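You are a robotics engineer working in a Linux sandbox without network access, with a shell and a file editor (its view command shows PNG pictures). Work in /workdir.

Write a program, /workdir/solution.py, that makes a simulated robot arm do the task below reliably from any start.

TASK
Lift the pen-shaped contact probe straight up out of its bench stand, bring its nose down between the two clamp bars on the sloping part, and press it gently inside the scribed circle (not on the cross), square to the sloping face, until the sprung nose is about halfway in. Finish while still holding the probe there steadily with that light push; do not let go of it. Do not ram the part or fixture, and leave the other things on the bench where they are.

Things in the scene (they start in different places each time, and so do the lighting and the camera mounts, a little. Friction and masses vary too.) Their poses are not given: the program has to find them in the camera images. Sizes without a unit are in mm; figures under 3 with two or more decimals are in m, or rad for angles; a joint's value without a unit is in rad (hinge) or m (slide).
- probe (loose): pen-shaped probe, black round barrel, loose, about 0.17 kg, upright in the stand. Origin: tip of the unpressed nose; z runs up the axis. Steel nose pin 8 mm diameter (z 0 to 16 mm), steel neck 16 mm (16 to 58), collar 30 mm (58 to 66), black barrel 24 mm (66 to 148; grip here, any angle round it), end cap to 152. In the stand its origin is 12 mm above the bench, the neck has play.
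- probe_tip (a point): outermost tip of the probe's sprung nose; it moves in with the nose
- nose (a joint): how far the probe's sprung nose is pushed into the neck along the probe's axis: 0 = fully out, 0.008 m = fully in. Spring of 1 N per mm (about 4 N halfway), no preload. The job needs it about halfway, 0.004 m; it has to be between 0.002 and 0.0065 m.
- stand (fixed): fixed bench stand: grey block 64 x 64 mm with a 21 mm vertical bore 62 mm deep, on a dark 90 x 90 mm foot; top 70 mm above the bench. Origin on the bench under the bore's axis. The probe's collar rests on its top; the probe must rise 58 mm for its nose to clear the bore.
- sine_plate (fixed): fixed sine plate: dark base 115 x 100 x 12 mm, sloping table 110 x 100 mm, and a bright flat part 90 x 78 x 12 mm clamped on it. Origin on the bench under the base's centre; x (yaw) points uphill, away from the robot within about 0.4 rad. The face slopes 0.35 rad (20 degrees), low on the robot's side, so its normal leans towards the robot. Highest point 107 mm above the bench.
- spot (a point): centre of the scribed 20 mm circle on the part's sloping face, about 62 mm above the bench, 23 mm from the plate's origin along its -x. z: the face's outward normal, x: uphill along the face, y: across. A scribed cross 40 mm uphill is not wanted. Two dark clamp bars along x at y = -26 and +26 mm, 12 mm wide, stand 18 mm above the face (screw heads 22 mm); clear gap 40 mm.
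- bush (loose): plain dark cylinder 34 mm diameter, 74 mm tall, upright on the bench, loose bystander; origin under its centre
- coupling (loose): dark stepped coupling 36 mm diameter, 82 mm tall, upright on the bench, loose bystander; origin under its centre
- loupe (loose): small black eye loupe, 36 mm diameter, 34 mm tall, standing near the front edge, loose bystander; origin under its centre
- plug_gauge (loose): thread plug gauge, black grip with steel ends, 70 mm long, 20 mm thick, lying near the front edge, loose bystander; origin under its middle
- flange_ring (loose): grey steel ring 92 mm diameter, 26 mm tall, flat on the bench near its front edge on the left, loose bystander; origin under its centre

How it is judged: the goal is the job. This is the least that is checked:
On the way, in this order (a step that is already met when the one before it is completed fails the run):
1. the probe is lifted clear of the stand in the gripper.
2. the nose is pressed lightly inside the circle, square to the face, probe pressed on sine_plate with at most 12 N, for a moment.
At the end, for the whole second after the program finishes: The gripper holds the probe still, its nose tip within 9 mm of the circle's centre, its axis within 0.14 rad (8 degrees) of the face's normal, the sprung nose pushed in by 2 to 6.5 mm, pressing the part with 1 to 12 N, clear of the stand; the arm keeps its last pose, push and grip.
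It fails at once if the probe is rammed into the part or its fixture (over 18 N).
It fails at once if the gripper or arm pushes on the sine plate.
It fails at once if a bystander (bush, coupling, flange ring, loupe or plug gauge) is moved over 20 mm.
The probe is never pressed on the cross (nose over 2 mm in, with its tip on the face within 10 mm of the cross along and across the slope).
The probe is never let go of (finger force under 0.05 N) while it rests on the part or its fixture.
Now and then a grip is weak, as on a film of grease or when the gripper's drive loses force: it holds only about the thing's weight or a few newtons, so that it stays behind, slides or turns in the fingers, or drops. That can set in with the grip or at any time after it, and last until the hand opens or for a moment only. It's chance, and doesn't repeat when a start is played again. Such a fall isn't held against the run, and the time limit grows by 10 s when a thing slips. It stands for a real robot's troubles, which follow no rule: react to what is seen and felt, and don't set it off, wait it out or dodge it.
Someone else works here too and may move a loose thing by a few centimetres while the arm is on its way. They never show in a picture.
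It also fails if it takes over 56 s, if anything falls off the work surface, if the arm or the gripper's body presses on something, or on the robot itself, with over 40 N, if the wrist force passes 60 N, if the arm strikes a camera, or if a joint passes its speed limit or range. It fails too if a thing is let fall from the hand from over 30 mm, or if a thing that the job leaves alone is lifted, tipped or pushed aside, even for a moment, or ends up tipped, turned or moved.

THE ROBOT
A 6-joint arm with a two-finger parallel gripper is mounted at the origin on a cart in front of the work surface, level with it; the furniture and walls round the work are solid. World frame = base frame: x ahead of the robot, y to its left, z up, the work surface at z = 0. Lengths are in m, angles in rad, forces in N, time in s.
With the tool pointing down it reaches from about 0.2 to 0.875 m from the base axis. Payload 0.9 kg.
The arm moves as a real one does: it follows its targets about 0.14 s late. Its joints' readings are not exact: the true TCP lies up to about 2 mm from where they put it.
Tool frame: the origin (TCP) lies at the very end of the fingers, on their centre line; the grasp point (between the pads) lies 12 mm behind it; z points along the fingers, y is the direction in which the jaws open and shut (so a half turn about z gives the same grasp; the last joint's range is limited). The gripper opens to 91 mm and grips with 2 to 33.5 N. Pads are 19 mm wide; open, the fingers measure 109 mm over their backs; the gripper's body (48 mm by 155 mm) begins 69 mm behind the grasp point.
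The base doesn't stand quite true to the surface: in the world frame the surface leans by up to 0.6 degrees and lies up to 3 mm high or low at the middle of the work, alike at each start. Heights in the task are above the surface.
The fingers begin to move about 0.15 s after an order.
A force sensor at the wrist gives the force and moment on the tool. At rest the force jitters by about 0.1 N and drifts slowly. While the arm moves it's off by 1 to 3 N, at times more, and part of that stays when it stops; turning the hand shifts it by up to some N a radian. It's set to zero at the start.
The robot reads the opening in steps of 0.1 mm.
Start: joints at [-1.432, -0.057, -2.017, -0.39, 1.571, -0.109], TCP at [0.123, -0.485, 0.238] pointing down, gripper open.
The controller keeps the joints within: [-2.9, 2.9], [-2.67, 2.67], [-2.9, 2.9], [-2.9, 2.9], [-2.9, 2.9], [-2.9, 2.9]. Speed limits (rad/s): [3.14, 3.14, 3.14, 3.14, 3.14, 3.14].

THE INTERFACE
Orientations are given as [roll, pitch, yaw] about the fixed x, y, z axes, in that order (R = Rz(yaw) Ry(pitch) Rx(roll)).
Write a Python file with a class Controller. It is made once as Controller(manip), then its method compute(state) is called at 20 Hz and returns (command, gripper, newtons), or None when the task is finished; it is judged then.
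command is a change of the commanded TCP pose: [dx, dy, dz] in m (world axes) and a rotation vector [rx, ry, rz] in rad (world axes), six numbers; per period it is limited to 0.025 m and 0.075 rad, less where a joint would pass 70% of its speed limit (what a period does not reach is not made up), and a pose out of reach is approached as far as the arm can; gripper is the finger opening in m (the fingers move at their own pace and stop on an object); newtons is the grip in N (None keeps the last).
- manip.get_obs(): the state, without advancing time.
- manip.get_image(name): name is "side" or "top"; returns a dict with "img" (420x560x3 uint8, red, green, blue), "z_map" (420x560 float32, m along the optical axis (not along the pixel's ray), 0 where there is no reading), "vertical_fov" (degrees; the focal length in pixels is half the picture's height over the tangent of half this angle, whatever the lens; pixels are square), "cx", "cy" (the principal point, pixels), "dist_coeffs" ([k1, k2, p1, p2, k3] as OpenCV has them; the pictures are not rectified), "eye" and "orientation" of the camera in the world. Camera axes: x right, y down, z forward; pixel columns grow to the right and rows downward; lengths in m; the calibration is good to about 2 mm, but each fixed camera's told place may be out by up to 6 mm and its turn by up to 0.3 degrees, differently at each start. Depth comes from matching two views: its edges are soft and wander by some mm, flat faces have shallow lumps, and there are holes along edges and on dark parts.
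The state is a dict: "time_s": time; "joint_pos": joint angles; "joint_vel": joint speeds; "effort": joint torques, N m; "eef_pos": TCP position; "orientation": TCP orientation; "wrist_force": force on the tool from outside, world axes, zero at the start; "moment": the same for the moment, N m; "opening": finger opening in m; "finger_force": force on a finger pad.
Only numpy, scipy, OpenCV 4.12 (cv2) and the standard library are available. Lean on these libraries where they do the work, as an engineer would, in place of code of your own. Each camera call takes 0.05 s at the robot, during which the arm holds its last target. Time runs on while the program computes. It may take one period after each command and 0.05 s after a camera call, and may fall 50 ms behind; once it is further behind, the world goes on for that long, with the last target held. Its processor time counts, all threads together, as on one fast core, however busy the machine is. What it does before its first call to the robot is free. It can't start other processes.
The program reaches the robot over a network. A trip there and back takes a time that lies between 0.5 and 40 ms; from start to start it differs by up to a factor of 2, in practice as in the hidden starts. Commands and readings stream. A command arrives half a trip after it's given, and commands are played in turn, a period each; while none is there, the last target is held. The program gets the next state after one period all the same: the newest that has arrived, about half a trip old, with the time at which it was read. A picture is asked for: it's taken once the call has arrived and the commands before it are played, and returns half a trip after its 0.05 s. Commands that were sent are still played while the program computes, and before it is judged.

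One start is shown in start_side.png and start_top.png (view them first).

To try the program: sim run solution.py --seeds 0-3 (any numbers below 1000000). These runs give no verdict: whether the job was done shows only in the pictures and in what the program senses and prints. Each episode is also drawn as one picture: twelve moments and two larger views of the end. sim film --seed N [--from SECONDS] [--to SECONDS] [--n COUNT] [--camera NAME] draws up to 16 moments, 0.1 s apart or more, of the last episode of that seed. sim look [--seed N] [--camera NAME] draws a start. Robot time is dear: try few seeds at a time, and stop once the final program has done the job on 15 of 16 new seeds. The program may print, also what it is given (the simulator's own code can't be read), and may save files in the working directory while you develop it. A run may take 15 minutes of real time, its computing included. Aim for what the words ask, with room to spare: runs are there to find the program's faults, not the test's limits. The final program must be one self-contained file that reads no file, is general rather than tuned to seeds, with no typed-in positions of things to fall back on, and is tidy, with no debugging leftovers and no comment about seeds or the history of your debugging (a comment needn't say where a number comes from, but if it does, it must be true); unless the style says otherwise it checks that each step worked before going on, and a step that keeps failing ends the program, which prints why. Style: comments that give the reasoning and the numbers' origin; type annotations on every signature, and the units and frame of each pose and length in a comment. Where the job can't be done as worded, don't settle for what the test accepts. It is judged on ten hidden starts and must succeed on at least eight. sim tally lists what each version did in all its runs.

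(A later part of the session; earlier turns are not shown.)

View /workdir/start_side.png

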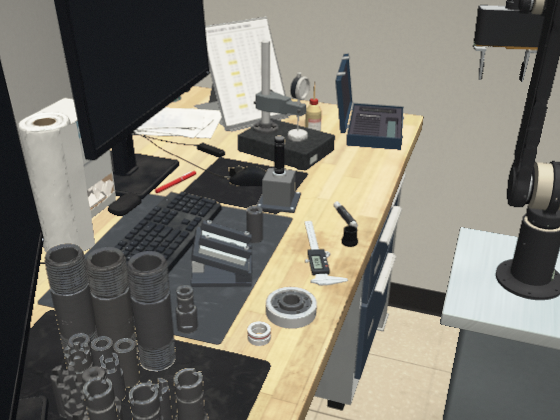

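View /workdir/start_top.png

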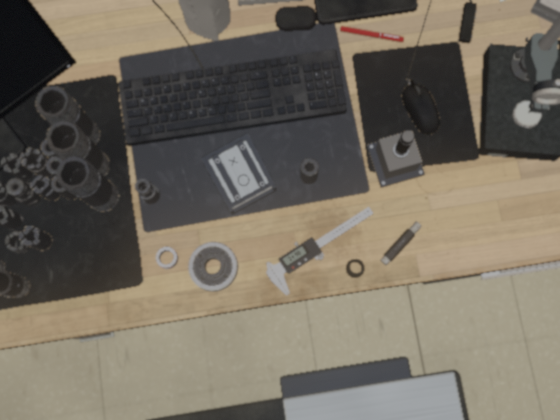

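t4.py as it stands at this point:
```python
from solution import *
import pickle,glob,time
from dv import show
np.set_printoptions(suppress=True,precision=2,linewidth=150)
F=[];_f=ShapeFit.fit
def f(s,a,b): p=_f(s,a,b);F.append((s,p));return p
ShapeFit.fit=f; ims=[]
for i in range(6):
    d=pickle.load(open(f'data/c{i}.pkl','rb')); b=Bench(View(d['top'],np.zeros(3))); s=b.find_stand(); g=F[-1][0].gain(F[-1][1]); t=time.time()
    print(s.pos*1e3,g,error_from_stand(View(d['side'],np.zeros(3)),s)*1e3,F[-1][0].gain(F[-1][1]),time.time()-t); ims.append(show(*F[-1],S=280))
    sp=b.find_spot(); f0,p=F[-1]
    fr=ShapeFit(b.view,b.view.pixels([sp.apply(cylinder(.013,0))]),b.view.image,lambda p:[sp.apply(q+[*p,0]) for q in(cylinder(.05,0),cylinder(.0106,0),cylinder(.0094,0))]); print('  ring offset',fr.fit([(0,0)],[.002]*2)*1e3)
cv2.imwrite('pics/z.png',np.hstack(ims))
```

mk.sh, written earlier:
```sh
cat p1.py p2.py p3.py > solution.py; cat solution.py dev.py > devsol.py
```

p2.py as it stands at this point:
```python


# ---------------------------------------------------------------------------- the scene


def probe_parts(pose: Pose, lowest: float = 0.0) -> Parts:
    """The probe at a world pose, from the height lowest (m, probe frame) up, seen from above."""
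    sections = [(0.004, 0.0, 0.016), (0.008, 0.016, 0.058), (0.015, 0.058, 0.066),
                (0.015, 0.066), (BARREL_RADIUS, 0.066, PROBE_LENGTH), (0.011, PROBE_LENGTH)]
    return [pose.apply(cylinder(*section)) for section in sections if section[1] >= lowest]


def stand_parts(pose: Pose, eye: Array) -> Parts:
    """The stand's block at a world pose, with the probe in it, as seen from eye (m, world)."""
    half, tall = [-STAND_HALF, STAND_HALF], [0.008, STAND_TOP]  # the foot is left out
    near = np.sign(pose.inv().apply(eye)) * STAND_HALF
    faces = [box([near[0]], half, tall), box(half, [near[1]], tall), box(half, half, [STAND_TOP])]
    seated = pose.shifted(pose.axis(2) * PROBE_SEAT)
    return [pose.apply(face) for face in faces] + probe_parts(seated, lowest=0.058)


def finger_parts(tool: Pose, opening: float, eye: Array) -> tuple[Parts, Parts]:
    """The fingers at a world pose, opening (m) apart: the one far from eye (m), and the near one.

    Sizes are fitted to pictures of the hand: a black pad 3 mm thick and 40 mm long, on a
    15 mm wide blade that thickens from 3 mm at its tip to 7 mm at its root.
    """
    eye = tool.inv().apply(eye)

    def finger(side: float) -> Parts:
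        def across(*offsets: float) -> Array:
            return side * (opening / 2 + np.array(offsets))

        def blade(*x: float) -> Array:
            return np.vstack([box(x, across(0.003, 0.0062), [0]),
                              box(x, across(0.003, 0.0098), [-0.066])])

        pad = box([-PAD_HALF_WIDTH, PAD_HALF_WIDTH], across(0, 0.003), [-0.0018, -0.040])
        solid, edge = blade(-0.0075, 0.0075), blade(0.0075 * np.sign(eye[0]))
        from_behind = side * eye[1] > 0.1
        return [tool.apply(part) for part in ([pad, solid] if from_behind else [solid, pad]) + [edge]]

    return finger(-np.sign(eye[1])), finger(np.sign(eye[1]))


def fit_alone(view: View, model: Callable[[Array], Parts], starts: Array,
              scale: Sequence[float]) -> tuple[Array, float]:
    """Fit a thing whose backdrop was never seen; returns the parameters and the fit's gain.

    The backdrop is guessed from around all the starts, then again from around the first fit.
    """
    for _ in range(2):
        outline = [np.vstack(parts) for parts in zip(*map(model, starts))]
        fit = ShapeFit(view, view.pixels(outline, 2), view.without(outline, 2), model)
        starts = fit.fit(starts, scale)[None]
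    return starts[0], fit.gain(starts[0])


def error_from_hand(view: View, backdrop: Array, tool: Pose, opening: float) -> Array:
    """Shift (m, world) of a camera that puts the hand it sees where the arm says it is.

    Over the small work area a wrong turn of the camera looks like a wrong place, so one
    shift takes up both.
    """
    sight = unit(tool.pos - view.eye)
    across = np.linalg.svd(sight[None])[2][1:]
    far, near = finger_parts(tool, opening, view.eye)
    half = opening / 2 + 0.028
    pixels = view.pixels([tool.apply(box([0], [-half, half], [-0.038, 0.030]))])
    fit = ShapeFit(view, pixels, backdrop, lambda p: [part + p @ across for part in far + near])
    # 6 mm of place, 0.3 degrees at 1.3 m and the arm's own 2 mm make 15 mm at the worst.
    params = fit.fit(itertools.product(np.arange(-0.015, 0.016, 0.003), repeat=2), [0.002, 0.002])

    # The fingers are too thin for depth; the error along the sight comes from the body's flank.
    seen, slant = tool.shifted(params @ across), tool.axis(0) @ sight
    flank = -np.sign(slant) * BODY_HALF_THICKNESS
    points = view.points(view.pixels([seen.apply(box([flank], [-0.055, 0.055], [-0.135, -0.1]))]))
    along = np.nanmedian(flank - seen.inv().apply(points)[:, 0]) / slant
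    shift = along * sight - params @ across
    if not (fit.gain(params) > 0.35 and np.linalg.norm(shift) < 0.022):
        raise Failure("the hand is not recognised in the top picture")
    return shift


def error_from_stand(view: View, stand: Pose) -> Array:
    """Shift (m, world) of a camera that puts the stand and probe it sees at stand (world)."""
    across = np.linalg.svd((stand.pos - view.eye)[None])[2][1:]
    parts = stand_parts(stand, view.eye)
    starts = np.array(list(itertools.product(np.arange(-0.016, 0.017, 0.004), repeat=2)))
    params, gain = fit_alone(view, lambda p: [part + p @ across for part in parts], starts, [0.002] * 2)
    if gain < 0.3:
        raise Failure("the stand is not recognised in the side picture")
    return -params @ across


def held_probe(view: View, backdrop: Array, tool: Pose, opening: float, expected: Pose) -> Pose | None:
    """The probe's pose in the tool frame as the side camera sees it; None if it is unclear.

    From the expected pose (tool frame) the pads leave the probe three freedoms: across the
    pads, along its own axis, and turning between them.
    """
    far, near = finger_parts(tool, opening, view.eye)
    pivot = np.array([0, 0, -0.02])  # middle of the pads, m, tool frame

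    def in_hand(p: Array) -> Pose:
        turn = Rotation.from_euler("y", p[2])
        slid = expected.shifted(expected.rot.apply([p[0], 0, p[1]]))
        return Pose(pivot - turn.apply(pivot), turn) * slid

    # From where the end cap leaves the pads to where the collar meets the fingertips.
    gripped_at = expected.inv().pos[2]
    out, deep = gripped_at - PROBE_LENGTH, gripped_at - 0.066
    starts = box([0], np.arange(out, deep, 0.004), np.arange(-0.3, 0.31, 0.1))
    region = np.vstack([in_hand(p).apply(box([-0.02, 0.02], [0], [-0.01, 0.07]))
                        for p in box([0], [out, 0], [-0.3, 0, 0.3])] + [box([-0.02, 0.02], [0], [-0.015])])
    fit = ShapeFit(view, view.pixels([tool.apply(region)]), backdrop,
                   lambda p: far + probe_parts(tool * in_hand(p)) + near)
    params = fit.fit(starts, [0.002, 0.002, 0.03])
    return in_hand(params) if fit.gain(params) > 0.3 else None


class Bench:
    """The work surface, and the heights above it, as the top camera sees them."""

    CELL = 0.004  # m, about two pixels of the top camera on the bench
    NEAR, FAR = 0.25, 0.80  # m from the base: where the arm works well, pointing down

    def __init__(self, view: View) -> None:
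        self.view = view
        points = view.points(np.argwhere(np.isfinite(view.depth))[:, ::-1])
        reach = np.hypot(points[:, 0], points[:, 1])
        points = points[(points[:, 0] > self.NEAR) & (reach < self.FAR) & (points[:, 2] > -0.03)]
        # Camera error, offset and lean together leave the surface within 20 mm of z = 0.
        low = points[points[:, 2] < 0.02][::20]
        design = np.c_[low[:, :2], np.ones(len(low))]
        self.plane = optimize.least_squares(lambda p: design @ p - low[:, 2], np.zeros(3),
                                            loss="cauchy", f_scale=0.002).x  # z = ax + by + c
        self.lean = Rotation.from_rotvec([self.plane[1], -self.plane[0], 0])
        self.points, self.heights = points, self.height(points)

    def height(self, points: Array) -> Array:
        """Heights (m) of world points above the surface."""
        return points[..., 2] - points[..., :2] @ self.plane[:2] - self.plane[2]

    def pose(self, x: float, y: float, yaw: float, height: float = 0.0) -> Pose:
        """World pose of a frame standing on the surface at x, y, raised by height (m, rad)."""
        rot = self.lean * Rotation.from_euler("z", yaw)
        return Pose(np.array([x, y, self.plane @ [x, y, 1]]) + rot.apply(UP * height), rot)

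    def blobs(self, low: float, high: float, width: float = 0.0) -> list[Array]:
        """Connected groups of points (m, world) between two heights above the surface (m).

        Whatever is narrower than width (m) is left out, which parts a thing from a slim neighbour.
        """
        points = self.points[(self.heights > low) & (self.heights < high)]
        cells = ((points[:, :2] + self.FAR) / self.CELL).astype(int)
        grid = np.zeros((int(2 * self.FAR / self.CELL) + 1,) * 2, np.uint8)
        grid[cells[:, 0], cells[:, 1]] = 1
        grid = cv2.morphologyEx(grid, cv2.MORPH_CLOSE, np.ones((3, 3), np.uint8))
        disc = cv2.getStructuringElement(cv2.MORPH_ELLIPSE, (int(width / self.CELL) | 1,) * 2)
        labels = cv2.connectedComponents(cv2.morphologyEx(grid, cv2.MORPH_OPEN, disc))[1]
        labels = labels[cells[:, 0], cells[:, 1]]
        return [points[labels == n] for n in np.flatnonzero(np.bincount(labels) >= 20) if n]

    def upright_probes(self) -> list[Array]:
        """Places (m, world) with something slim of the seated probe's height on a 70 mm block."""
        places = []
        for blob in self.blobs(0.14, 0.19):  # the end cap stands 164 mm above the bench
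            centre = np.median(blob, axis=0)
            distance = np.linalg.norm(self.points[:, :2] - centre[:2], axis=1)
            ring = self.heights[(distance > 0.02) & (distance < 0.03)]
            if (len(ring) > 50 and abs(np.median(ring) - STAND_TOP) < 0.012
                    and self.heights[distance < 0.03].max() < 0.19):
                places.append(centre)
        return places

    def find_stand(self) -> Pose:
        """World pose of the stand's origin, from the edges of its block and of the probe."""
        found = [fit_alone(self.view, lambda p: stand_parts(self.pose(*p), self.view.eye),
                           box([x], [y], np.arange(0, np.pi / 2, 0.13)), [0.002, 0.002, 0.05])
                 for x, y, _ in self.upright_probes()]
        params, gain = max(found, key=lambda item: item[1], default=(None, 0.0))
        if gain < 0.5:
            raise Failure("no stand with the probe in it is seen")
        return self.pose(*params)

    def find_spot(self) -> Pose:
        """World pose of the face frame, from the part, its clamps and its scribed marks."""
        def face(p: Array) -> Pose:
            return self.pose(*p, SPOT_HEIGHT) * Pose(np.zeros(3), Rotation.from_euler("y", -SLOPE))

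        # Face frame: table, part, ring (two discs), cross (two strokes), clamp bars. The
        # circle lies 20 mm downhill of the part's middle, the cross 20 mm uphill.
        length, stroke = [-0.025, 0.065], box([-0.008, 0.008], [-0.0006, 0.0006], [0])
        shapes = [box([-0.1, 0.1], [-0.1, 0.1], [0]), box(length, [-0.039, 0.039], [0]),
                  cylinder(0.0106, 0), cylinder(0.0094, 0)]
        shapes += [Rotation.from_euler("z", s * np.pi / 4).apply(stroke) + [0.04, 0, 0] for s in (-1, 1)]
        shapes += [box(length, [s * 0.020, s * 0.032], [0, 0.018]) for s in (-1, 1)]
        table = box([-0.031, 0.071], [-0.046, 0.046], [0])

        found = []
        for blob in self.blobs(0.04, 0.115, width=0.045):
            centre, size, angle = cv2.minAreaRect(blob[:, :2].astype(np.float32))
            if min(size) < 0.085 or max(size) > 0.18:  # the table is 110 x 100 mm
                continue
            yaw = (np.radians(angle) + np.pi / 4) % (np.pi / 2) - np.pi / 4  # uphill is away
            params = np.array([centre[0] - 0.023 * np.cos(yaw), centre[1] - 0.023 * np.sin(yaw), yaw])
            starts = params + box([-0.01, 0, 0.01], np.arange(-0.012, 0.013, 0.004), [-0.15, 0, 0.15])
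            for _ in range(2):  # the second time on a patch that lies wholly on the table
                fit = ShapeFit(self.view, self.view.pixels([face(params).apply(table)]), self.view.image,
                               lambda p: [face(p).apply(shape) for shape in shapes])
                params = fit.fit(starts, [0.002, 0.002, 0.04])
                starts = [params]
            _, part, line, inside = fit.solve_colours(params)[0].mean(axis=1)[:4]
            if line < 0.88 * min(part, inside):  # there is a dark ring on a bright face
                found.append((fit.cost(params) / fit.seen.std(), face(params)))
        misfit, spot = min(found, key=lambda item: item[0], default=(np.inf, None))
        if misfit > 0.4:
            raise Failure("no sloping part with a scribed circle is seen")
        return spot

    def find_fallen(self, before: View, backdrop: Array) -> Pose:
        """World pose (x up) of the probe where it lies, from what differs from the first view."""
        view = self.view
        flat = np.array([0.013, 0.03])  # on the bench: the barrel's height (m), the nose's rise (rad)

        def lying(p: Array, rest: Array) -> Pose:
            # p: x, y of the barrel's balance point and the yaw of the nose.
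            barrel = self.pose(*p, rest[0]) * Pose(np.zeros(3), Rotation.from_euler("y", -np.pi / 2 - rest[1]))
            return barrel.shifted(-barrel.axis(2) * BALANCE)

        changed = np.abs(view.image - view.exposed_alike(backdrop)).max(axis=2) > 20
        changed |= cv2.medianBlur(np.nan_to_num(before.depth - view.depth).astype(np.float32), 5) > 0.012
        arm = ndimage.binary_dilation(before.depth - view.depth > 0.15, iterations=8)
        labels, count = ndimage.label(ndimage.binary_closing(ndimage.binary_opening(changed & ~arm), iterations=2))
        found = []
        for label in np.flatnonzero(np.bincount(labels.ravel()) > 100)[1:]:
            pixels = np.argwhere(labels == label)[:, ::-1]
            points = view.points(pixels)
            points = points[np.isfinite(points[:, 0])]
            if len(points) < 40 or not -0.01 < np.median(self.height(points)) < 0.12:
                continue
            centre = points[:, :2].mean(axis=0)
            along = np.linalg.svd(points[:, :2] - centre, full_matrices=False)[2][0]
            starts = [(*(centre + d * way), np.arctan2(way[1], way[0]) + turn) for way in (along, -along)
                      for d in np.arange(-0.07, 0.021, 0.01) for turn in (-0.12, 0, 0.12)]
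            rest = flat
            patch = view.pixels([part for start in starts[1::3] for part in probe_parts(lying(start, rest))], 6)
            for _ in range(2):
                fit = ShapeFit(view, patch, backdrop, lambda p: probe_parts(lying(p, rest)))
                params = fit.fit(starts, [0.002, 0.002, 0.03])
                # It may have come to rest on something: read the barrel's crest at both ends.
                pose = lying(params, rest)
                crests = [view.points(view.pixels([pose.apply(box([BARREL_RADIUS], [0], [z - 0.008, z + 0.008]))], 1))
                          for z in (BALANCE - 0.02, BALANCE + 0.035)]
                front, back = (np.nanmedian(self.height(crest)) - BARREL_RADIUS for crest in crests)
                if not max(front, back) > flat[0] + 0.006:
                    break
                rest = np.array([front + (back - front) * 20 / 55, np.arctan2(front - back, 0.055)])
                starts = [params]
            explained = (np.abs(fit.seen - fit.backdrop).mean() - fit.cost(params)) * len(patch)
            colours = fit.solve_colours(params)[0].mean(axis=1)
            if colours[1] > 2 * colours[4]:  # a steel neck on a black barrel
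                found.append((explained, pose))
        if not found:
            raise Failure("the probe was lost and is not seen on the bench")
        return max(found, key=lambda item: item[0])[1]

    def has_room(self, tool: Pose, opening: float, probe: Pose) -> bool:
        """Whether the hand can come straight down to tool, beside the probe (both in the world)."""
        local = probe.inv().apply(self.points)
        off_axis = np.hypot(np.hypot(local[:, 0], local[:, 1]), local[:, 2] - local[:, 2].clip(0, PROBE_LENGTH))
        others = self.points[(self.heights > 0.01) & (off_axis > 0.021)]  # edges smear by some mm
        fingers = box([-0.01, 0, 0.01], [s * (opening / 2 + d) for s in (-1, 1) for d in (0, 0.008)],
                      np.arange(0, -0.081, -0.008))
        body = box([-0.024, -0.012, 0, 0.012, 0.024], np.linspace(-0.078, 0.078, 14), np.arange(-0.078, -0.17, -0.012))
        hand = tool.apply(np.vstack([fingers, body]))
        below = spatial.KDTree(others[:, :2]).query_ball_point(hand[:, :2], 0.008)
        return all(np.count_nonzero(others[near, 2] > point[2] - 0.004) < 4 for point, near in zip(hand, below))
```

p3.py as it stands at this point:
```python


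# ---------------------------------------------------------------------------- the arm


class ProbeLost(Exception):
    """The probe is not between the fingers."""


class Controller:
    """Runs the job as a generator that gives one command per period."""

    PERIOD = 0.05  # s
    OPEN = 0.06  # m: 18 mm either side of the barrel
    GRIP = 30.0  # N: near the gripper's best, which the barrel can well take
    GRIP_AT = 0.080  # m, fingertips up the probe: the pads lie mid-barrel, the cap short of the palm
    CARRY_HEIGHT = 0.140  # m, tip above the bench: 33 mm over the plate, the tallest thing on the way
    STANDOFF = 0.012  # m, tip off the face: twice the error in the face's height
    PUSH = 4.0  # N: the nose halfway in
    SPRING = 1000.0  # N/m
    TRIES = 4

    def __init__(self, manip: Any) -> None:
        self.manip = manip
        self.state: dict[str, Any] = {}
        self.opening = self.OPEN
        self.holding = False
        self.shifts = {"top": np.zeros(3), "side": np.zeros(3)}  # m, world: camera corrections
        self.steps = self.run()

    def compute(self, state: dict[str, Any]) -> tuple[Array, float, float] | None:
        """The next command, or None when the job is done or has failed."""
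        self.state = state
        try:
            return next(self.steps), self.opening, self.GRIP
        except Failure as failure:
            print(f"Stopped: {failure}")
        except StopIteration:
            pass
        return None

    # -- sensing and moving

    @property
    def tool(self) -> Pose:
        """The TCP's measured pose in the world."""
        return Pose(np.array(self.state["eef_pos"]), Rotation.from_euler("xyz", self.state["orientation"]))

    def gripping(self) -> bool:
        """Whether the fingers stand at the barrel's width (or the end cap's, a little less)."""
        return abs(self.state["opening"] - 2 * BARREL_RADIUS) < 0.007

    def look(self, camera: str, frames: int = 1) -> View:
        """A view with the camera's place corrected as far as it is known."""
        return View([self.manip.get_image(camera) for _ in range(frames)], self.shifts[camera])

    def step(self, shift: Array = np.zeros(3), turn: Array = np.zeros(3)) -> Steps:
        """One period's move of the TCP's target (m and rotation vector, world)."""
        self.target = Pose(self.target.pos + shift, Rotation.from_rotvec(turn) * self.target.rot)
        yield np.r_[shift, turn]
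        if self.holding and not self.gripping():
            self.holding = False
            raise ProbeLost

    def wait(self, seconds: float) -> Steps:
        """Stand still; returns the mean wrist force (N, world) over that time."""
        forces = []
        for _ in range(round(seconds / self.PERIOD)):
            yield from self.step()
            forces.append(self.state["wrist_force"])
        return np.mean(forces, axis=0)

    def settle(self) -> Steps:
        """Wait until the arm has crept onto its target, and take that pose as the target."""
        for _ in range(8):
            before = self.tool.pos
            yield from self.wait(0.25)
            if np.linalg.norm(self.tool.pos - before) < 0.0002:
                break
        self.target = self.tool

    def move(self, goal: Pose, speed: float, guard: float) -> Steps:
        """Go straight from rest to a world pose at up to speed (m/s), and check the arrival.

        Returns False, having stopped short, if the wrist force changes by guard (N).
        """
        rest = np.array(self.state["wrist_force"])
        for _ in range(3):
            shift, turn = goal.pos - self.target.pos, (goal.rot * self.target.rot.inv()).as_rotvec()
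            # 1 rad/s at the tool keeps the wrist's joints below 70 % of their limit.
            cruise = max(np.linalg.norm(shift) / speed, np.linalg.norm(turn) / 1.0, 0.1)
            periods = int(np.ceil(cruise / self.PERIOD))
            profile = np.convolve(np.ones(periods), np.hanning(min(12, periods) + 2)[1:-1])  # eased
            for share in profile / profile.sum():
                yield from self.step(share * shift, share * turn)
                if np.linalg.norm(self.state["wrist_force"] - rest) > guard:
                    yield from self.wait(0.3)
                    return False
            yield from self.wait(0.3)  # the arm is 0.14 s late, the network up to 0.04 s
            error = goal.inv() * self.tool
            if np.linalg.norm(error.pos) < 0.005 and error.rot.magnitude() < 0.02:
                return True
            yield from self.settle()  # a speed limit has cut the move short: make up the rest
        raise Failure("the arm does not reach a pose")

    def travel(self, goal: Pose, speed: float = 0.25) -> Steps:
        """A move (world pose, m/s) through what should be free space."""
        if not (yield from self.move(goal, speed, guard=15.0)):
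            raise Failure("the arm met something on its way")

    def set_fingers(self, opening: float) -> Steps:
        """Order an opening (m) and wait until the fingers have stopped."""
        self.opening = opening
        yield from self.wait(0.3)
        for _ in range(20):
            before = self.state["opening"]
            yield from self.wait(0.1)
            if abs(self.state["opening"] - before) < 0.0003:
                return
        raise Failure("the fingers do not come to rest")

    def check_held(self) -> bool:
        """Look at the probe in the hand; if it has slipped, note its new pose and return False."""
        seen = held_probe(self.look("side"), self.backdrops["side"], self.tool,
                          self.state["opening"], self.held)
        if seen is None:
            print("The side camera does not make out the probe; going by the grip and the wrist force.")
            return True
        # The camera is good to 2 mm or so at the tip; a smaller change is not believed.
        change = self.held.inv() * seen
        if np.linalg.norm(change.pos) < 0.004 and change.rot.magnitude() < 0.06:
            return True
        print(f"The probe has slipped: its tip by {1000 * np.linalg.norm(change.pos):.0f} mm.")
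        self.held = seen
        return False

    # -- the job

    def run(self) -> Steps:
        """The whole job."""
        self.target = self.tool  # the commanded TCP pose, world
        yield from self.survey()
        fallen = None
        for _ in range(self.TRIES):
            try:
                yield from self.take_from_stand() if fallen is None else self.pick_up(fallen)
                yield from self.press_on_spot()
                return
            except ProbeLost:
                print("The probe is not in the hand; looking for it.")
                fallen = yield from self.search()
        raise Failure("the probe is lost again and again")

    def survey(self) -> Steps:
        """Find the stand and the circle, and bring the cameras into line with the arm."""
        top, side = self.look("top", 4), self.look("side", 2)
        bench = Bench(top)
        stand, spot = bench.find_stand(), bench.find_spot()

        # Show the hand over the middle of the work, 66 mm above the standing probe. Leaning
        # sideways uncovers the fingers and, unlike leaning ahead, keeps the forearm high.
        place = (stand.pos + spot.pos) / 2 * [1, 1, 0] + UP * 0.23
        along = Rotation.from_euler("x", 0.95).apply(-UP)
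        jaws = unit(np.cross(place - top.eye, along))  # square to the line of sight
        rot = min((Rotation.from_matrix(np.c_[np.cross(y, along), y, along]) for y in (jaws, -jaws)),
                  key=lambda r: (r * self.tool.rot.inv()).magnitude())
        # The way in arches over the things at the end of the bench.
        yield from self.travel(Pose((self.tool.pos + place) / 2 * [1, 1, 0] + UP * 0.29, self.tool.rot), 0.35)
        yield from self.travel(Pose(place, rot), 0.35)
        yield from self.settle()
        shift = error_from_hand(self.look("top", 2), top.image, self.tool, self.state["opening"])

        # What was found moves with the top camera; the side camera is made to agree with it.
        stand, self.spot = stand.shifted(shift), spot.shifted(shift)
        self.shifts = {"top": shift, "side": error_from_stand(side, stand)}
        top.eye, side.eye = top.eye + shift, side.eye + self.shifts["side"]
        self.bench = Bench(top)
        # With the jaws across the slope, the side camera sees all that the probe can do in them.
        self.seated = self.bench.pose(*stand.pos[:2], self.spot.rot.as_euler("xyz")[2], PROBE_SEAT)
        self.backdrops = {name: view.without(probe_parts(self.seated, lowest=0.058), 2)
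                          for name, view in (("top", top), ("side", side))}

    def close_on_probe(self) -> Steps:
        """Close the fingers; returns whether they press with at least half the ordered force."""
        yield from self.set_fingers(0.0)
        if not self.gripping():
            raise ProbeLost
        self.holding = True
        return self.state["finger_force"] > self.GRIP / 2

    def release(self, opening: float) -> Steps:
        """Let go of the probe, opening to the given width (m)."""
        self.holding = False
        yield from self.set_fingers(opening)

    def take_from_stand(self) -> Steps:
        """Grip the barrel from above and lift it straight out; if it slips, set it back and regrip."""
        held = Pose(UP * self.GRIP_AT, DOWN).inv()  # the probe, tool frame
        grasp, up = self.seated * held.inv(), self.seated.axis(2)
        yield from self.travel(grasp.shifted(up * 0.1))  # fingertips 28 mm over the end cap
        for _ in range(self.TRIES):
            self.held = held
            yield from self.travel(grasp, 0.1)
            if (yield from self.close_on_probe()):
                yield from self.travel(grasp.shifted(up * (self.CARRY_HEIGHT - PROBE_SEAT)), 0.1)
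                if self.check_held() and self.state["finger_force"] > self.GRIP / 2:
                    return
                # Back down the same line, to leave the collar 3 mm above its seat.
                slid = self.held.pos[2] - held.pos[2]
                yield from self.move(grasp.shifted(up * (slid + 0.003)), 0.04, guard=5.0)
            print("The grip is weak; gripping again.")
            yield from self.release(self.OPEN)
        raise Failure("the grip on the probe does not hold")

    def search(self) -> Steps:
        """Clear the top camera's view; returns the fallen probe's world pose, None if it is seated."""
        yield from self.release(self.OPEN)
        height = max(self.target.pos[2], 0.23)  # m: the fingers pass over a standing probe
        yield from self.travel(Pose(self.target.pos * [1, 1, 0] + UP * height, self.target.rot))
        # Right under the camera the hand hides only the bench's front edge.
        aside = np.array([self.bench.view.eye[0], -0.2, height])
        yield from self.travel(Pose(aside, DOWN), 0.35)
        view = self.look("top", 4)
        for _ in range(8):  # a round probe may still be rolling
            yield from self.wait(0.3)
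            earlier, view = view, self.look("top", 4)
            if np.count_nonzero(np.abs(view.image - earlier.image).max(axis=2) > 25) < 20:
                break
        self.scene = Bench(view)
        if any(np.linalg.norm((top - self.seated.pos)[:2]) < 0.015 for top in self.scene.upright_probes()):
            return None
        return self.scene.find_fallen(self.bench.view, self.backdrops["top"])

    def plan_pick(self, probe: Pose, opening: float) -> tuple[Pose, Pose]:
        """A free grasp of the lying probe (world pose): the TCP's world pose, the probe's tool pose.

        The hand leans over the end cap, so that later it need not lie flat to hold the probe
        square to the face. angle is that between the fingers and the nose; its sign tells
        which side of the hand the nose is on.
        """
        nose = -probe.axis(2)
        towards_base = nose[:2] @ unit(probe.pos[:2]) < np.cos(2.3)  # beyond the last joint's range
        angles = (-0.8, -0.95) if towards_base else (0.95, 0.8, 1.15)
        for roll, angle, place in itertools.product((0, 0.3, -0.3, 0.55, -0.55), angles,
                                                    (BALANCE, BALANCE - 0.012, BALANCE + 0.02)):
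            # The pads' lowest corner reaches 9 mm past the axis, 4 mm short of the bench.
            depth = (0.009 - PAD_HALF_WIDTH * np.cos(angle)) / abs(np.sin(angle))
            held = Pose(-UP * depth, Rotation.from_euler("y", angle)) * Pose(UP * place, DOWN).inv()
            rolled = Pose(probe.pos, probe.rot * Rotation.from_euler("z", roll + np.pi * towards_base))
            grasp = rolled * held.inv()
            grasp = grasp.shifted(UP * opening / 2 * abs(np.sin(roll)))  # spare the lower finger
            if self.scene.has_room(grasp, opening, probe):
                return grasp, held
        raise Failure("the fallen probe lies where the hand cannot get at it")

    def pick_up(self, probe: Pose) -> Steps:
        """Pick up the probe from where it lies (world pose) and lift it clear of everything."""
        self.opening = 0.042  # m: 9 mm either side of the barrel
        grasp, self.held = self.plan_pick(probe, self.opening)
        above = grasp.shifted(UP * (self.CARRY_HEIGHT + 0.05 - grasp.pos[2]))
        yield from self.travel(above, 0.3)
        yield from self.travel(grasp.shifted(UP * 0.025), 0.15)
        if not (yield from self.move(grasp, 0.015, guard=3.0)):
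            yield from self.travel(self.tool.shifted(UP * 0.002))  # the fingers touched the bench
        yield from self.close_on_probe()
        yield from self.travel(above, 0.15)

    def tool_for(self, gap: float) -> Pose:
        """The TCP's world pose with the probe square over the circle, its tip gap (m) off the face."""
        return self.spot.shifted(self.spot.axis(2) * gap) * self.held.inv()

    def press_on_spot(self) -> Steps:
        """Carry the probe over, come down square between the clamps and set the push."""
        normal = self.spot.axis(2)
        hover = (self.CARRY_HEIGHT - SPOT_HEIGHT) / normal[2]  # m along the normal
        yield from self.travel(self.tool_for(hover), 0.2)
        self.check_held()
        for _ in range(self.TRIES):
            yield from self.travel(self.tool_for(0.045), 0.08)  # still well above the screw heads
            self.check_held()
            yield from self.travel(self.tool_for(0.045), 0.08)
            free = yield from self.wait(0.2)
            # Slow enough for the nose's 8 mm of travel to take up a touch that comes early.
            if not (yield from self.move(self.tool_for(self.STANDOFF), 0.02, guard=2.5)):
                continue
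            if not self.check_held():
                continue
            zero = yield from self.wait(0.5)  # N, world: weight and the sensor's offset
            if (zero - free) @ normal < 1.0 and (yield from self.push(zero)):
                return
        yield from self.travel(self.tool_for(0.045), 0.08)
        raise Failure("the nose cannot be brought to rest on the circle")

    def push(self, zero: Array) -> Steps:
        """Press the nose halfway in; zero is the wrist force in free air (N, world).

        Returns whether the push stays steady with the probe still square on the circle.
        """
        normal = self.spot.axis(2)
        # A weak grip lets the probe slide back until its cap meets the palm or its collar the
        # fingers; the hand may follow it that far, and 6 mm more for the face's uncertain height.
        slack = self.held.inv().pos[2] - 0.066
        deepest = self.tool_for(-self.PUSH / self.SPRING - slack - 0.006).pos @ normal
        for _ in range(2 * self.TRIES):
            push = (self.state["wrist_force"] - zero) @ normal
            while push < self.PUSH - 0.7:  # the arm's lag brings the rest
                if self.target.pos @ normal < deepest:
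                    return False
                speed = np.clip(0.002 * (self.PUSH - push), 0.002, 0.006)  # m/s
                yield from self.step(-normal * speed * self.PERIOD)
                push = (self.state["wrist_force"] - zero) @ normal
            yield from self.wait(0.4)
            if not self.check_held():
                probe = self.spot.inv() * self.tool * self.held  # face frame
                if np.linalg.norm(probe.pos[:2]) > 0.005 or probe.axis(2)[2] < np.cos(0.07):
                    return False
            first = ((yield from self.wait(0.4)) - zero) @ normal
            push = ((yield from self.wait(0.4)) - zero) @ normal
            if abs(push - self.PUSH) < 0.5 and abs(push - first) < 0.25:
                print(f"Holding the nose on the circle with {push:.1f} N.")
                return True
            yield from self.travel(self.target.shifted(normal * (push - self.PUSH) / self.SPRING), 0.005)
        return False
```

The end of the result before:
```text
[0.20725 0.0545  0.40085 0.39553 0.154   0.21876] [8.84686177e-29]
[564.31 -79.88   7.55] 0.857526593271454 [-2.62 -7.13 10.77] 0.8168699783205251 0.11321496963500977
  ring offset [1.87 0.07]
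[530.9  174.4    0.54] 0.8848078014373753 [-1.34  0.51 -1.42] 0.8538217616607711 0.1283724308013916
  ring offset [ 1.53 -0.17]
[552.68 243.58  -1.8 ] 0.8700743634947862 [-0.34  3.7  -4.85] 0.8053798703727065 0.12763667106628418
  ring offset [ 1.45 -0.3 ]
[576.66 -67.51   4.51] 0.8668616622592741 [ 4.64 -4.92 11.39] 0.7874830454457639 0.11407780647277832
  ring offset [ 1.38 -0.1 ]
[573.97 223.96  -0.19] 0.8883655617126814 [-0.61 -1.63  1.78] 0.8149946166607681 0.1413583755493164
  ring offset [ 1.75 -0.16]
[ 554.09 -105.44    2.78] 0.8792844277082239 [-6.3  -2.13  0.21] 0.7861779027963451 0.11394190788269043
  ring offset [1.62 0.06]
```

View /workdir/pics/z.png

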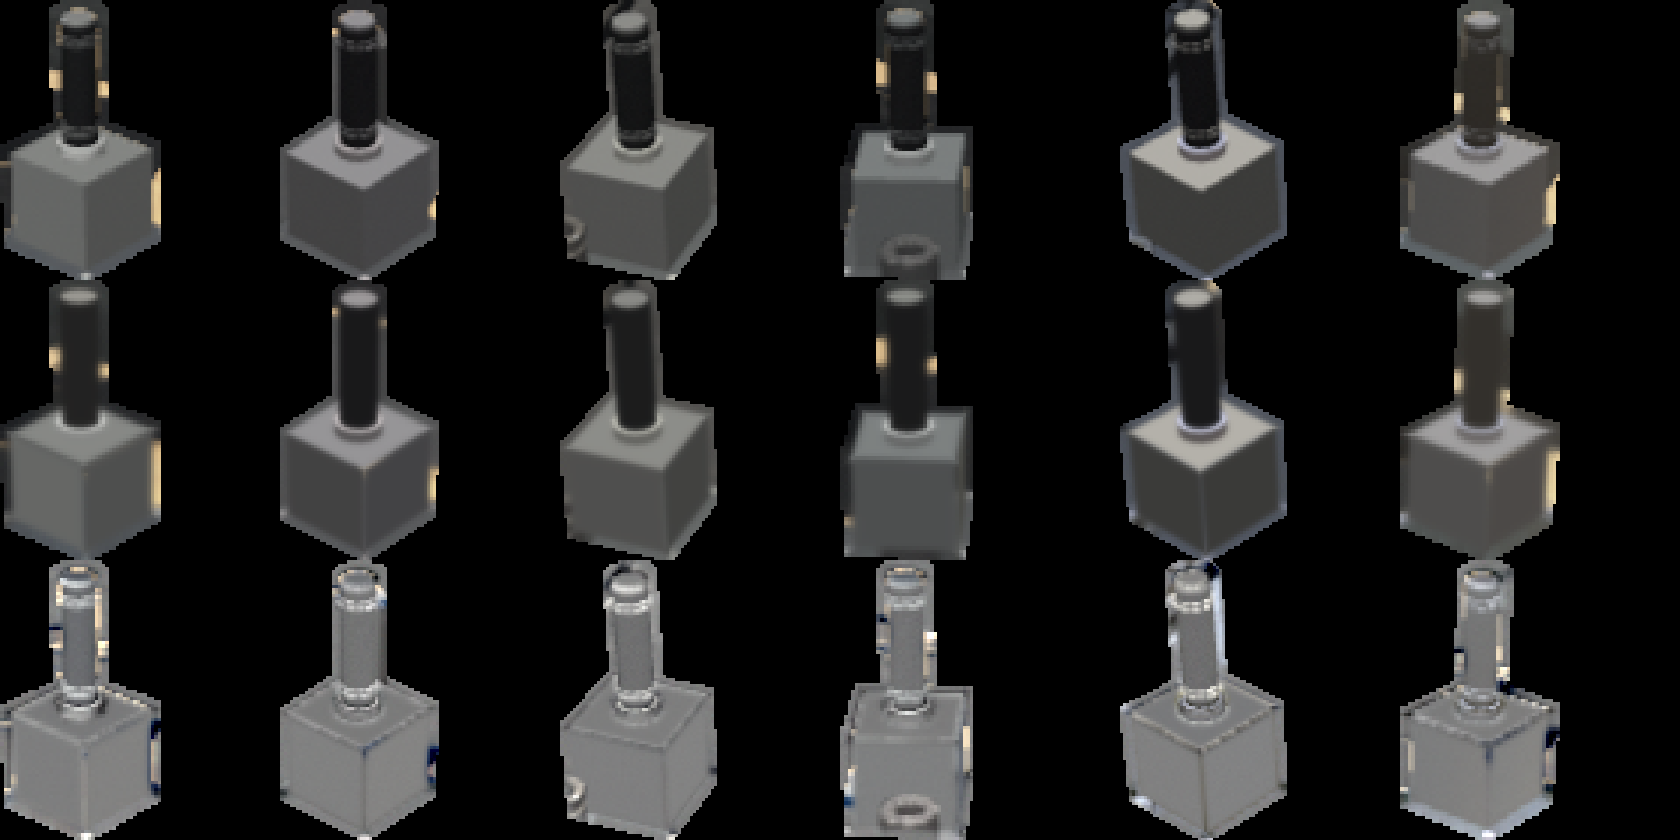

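```bash
cd /workdir; sed -i 's/\[-0.025, 0.065\]/[-0.027, 0.063]/; s/circle lies 20 mm downhill of the part.s middle, the cross 20 mm uphill./pictures show the circle 18 mm downhill of the part'"'"'s middle./; s/box(\[-0.031, 0.071\]/box([-0.033, 0.069]/' p2.py; sed -i 's/(-0.8, -0.95) if towards_base else (0.95, 0.8, 1.15)/(-0.8, -0.7) if towards_base else (1.0, 1.2)/' p3.py; sh mk.sh; python3 t4.py | grep ring; rm runs/*; sim run devsol.py --seeds 10-17 | grep -v drawn
```

```text
  ring offset [0.04 0.06]
  ring offset [-0.27 -0.18]
  ring offset [-0.23 -0.31]
  ring offset [-0.42 -0.1 ]
  ring offset [-0.1  -0.16]
  ring offset [-0.19  0.06]
seed 10: ran (35.26 s, 2.63 s of it while the program computed)
  peaks (forces smoothed over 0.04 s; joint_speed as a share of its limit): {'wrist_N': 2.77, 'joint_speed': 0.28}
  printed:
     t=4.6 cal [-0.95  0.35  7.49] [ 6.33 -7.75 17.87] [0.83, 0.79, 0.48]
    The side camera does not make out the probe; going by the grip and the wrist force.
     t=11.7 see [  8.02 -45.85  -0.11] tip 7.8 gain 0.28 open 23.4 ff 30.0 [ 0.18 -0.46 -1.97]
    The probe has slipped: its tip by 20 mm.
     t=14.6 see [13.33 15.52 -0.33] tip 12.8 gain 0.53 open 23.4 ff 30.0 [-0.05 -0.03 -2.18]
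    The probe has slipped: its tip by 2 mm.
     t=16.4 see [ 3.61  1.05 -3.66] tip -2.8 gain 0.45 open 23.4 ff 30.0 [ 0.16 -0.34 -2.06]
     t=19.9 see [-2.37 -1.68  2.64] tip 2.2 gain 0.52 open 23.4 ff 30.0 [-0.57 -0.7  -0.47]
     t=21.8 see [-0.52 -1.11  1.29] tip 1.7 gain 0.48 open 23.4 ff 30.0 [ 0.01 -0.63 -2.16]
    The probe has slipped: its tip by 4 mm.
     t=25.3 see [-2.34 -4.66  2.74] tip 2.4 gain 0.50 open 23.4 ff 30.0 [-0.47 -0.58 -0.67]
     t=26.8 see [ 2.39  4.06 -2.79] tip -2.5 gain 0.46 open 23.4 ff 30.0 [ 0.36 -0.49 -2.4 ]
     t=30.3 see [-0.99  1.85  0.36] tip -0.4 gain 0.50 open 23.4 ff 30.0 [ 0.06 -0.68 -1.82]
     t=32.9 see [-0.37 -1.13 -0.15] tip -0.6 gain 0.51 open 23.4 ff 30.0 [-1.29 -0.37  1.7 ]
    Holding the nose on the circle with 4.2 N.
     id 16539_1488_59 min ff 29.999251663684845
     end tip in face [-0.08  1.11  5.41] F [-0.59 -0.43  2.17] spot [560.97 185.75  65.83] bench z 3.51486111644063
seed 11: ran (25.07 s, 1.64 s of it while the program computed)
  peaks (forces smoothed over 0.04 s; joint_speed as a share of its limit): {'wrist_N': 2.8, 'joint_speed': 0.29}
  printed:
     t=4.6 cal [7.26 1.45 3.23] [-10.08  -2.08  -1.88] [0.2, 0.75, 0.45]
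     t=11.7 see [-0.61  0.66  0.88] tip 0.9 gain 0.55 open 23.4 ff 30.0 [ 0.25 -0.02 -1.64]
     t=14.3 see [-1.    2.8   1.46] tip 1.5 gain 0.66 open 23.4 ff 30.0 [-0.07  0.31 -1.43]
    The probe has slipped: its tip by 5 mm.
     t=15.9 see [0.16 5.13 0.76] tip 1.5 gain 0.69 open 23.4 ff 30.0 [ 0.14  0.18 -1.3 ]
     t=19.3 see [-1.36 -2.07  1.65] tip 1.5 gain 0.63 open 23.4 ff 30.0 [-0.18  0.08 -1.33]
     t=22.7 see [ 0.83  0.4  -1.65] tip -2.1 gain 0.61 open 23.4 ff 30.0 [-1.18  0.9   2.3 ]
    Holding the nose on the circle with 4.0 N.
     id 16539_1483_18 min ff 29.992327988147736
     end tip in face [-0.44  0.77  0.84] F [-0.53  1.19  3.19] spot [511.77 209.22  63.24] bench z 2.787719317824542
seed 12: ran (25.52 s, 1.39 s of it while the program computed)
  peaks (forces smoothed over 0.04 s; joint_speed as a share of its limit): {'wrist_N': 2.68, 'joint_speed': 0.29}
  printed:
     t=4.5 cal [-0.1  -2.46  8.13] [-1.96 -2.68  2.36] [0.72, 0.77, 0.63]
     t=11.6 see [ 0.45 -0.28 -0.42] tip -0.3 gain 0.45 open 23.4 ff 30.0 [-0.09 -0.19 -1.68]
     t=14.4 see [ 2.78 -0.89 -0.97] tip 1.1 gain 0.73 open 23.4 ff 30.0 [ 0.11 -0.14 -1.96]
     t=15.9 see [ 2.16 -1.25 -0.37] tip 1.5 gain 0.61 open 23.4 ff 30.0 [-0.08  0.07 -1.97]
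     t=19.4 see [ 2.24 -0.81 -0.49] tip 1.4 gain 0.55 open 23.4 ff 30.0 [-0.01  0.05 -1.62]
     t=23.2 see [ 2.84 -0.64 -1.31] tip 0.6 gain 0.63 open 23.4 ff 30.0 [-2.    0.29  1.72]
    Holding the nose on the circle with 3.9 N.
     id 16539_1484_89 min ff 29.9994957447052
     end tip in face [-0.1   0.69 -1.94] F [-1.12 -0.    2.39] spot [ 521.16 -114.54   67.23] bench z 4.586698988858871
seed 13: ran (33.52 s, 1.9 s of it while the program computed)
  peaks (forces smoothed over 0.04 s; joint_speed as a share of its limit): {'wrist_N': 2.62, 'joint_speed': 0.28}
  printed:
     t=4.7 cal [-5.75 -2.45 -5.35] [ 4.21 -0.82  3.49] [0.41, 0.74, 0.46]
    The probe has slipped: its tip by 4 mm.
     t=11.9 see [ 0.87 -4.15 -1.34] tip -1.5 gain 0.49 open 23.4 ff 30.0 [ 0.46 -0.61 -2.13]
    The grip is weak; gripping again.
     t=20.0 see [ 0.8  0.1 -1.3] tip -1.5 gain 0.50 open 23.4 ff 30.0 [ 0.39 -0.25 -1.98]
     t=22.6 see [ 2.35 -0.08 -1.18] tip 0.3 gain 0.64 open 23.4 ff 30.0 [ 0.12 -0.35 -2.26]
     t=24.2 see [ 1.92 -0.07 -1.1 ] tip 0.0 gain 0.60 open 23.4 ff 30.0 [-0.1  -0.34 -2.26]
     t=27.7 see [ 1.8   0.47 -1.19] tip -0.3 gain 0.64 open 23.4 ff 30.0 [ 0.42 -0.42 -2.2 ]
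     t=31.2 see [ 1.93  0.7  -1.7 ] tip -1.0 gain 0.71 open 23.4 ff 30.0 [-1.62 -0.26  1.34]
    Holding the nose on the circle with 3.7 N.
     id 16539_1486_3 min ff 0.0
     end tip in face [-0.28  0.72 -0.77] F [-0.93 -0.67  1.57] spot [504.46 -57.82  67.42] bench z 5.097380782856367
seed 14: ran (25.94 s, 1.57 s of it while the program computed)
  peaks (forces smoothed over 0.04 s; joint_speed as a share of its limit): {'wrist_N': 2.77, 'joint_speed': 0.29}
  printed:
     t=4.5 cal [-0.46 -6.7   8.57] [-4.14 -3.94  3.14] [0.49, 0.8, 0.4]
     t=12.0 see [-0.27  3.33 -0.39] tip -1.0 gain 0.48 open 23.4 ff 30.0 [ 0.1   0.17 -2.2 ]
     t=14.8 see [ 2.2  -0.96 -0.87] tip 0.7 gain 0.69 open 23.4 ff 30.0 [ 0.19 -0.06 -2.29]
     t=16.3 see [ 1.49 -0.63 -0.49] tip 0.6 gain 0.70 open 23.4 ff 30.0 [ 0.05  0.1  -1.98]
     t=19.7 see [ 1.48  0.93 -0.25] tip 1.0 gain 0.65 open 23.4 ff 30.0 [ 0.11  0.31 -1.96]
     t=23.5 see [ 1.62 -0.95 -0.51] tip 0.7 gain 0.67 open 23.4 ff 30.0 [-1.33 -0.3   1.35]
    Holding the nose on the circle with 3.7 N.
     id 16572_1518_22 min ff 29.96871555224061
     end tip in face [ 0.16  0.68 -2.62] F [-0.78  0.17  1.68] spot [ 540.38 -102.48   67.8 ] bench z 4.615705570787693
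seed 15: ran (26.33 s, 1.46 s of it while the program computed)
  peaks (forces smoothed over 0.04 s; joint_speed as a share of its limit): {'wrist_N': 2.75, 'joint_speed': 0.29}
  printed:
     t=4.5 cal [ 1.13 -2.14 -5.74] [ 2.47 -3.39  7.26] [0.85, 0.77, 0.5]
     t=11.5 see [ 3.01 -0.89 -1.61] tip 0.2 gain 0.49 open 23.4 ff 30.0 [-0.2  -0.07 -1.98]
    The probe has slipped: its tip by 4 mm.
     t=14.6 see [ 4.14 -0.67  0.05] tip 4.2 gain 0.63 open 23.4 ff 30.0 [-0.45 -0.33 -1.81]
     t=16.1 see [-0.77  0.41  0.88] tip 0.8 gain 0.66 open 23.4 ff 30.0 [-0.13 -0.11 -1.75]
     t=19.5 see [-0.09  0.52 -0.3 ] tip -0.6 gain 0.64 open 23.4 ff 30.0 [-0.22 -0.1  -1.87]
     t=24.0 see [-0.08  0.72 -0.74] tip -1.4 gain 0.67 open 23.4 ff 30.0 [-1.58  1.26  1.77]
    Holding the nose on the circle with 4.0 N.
     id 16573_1526_70 min ff 29.999371469020844
     end tip in face [-0.39  0.79 -5.92] F [-1.02  0.87  2.56] spot [544.97 233.48  66.64] bench z 5.586961503881626
seed 16: ran (25.74 s, 1.37 s of it while the program computed)
  peaks (forces smoothed over 0.04 s; joint_speed as a share of its limit): {'wrist_N': 2.31, 'joint_speed': 0.28}
  printed:
     t=4.5 cal [5.55 4.63 0.64] [-3.16 -0.21 -1.39] [0.44, 0.77, 0.62]
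     t=11.7 see [-2.03  0.9   2.47] tip 2.3 gain 0.40 open 23.4 ff 30.0 [ 0.52  0.27 -1.76]
     t=14.5 see [-0.15  0.08  0.09] tip 0.0 gain 0.66 open 23.4 ff 30.0 [ 0.5   0.69 -1.5 ]
     t=16.0 see [ 0.25  0.44 -0.21] tip -0.1 gain 0.56 open 23.4 ff 30.0 [ 0.41  0.38 -1.24]
     t=19.4 see [0.22 0.45 0.05] tip 0.3 gain 0.59 open 23.4 ff 30.0 [ 0.49  0.28 -1.28]
     t=23.4 see [-0.    0.45 -0.28] tip -0.5 gain 0.64 open 23.4 ff 30.0 [-1.02  0.56  2.03]
    Holding the nose on the circle with 3.7 N.
     id 16581_1534_61 min ff 29.984940723516047
     end tip in face [ 0.11  0.7  -3.33] F [-0.24  0.66  2.3 ] spot [ 538.71 -135.44   66.79] bench z 3.124711878921456
seed 17: ran (25.82 s, 1.4 s of it while the program computed)
  peaks (forces smoothed over 0.04 s; joint_speed as a share of its limit): {'wrist_N': 2.31, 'joint_speed': 0.28}
  printed:
     t=4.5 cal [ 5.64 -1.89  3.54] [ 2.6   2.6  -3.08] [0.43, 0.8, 0.6]
     t=11.7 see [ 0.7   0.34 -0.67] tip -0.5 gain 0.54 open 23.4 ff 30.0 [-0.42 -0.6  -1.76]
     t=14.3 see [ 0.96 -0.19 -0.16] tip 0.7 gain 0.72 open 23.4 ff 30.0 [-0.62 -0.01 -1.58]
     t=15.8 see [0.67 0.02 0.4 ] tip 1.4 gain 0.68 open 23.4 ff 30.0 [-0.26 -0.34 -1.73]
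     t=19.2 see [0.71 0.57 0.09] tip 0.9 gain 0.65 open 23.4 ff 30.0 [-0.43 -0.02 -1.64]
     t=23.5 see [ 0.97  0.67 -0.53] tip 0.0 gain 0.66 open 23.4 ff 30.0 [-1.79 -0.32  1.7 ]
    Holding the nose on the circle with 3.7 N.
     id 16584_1542_59 min ff 29.995502829551697
     end tip in face [ 0.03  0.9  -4.59] F [-1.05 -0.55  2.18] spot [553.45 176.5   65.59] bench z 4.0384806249728165
8 run
```

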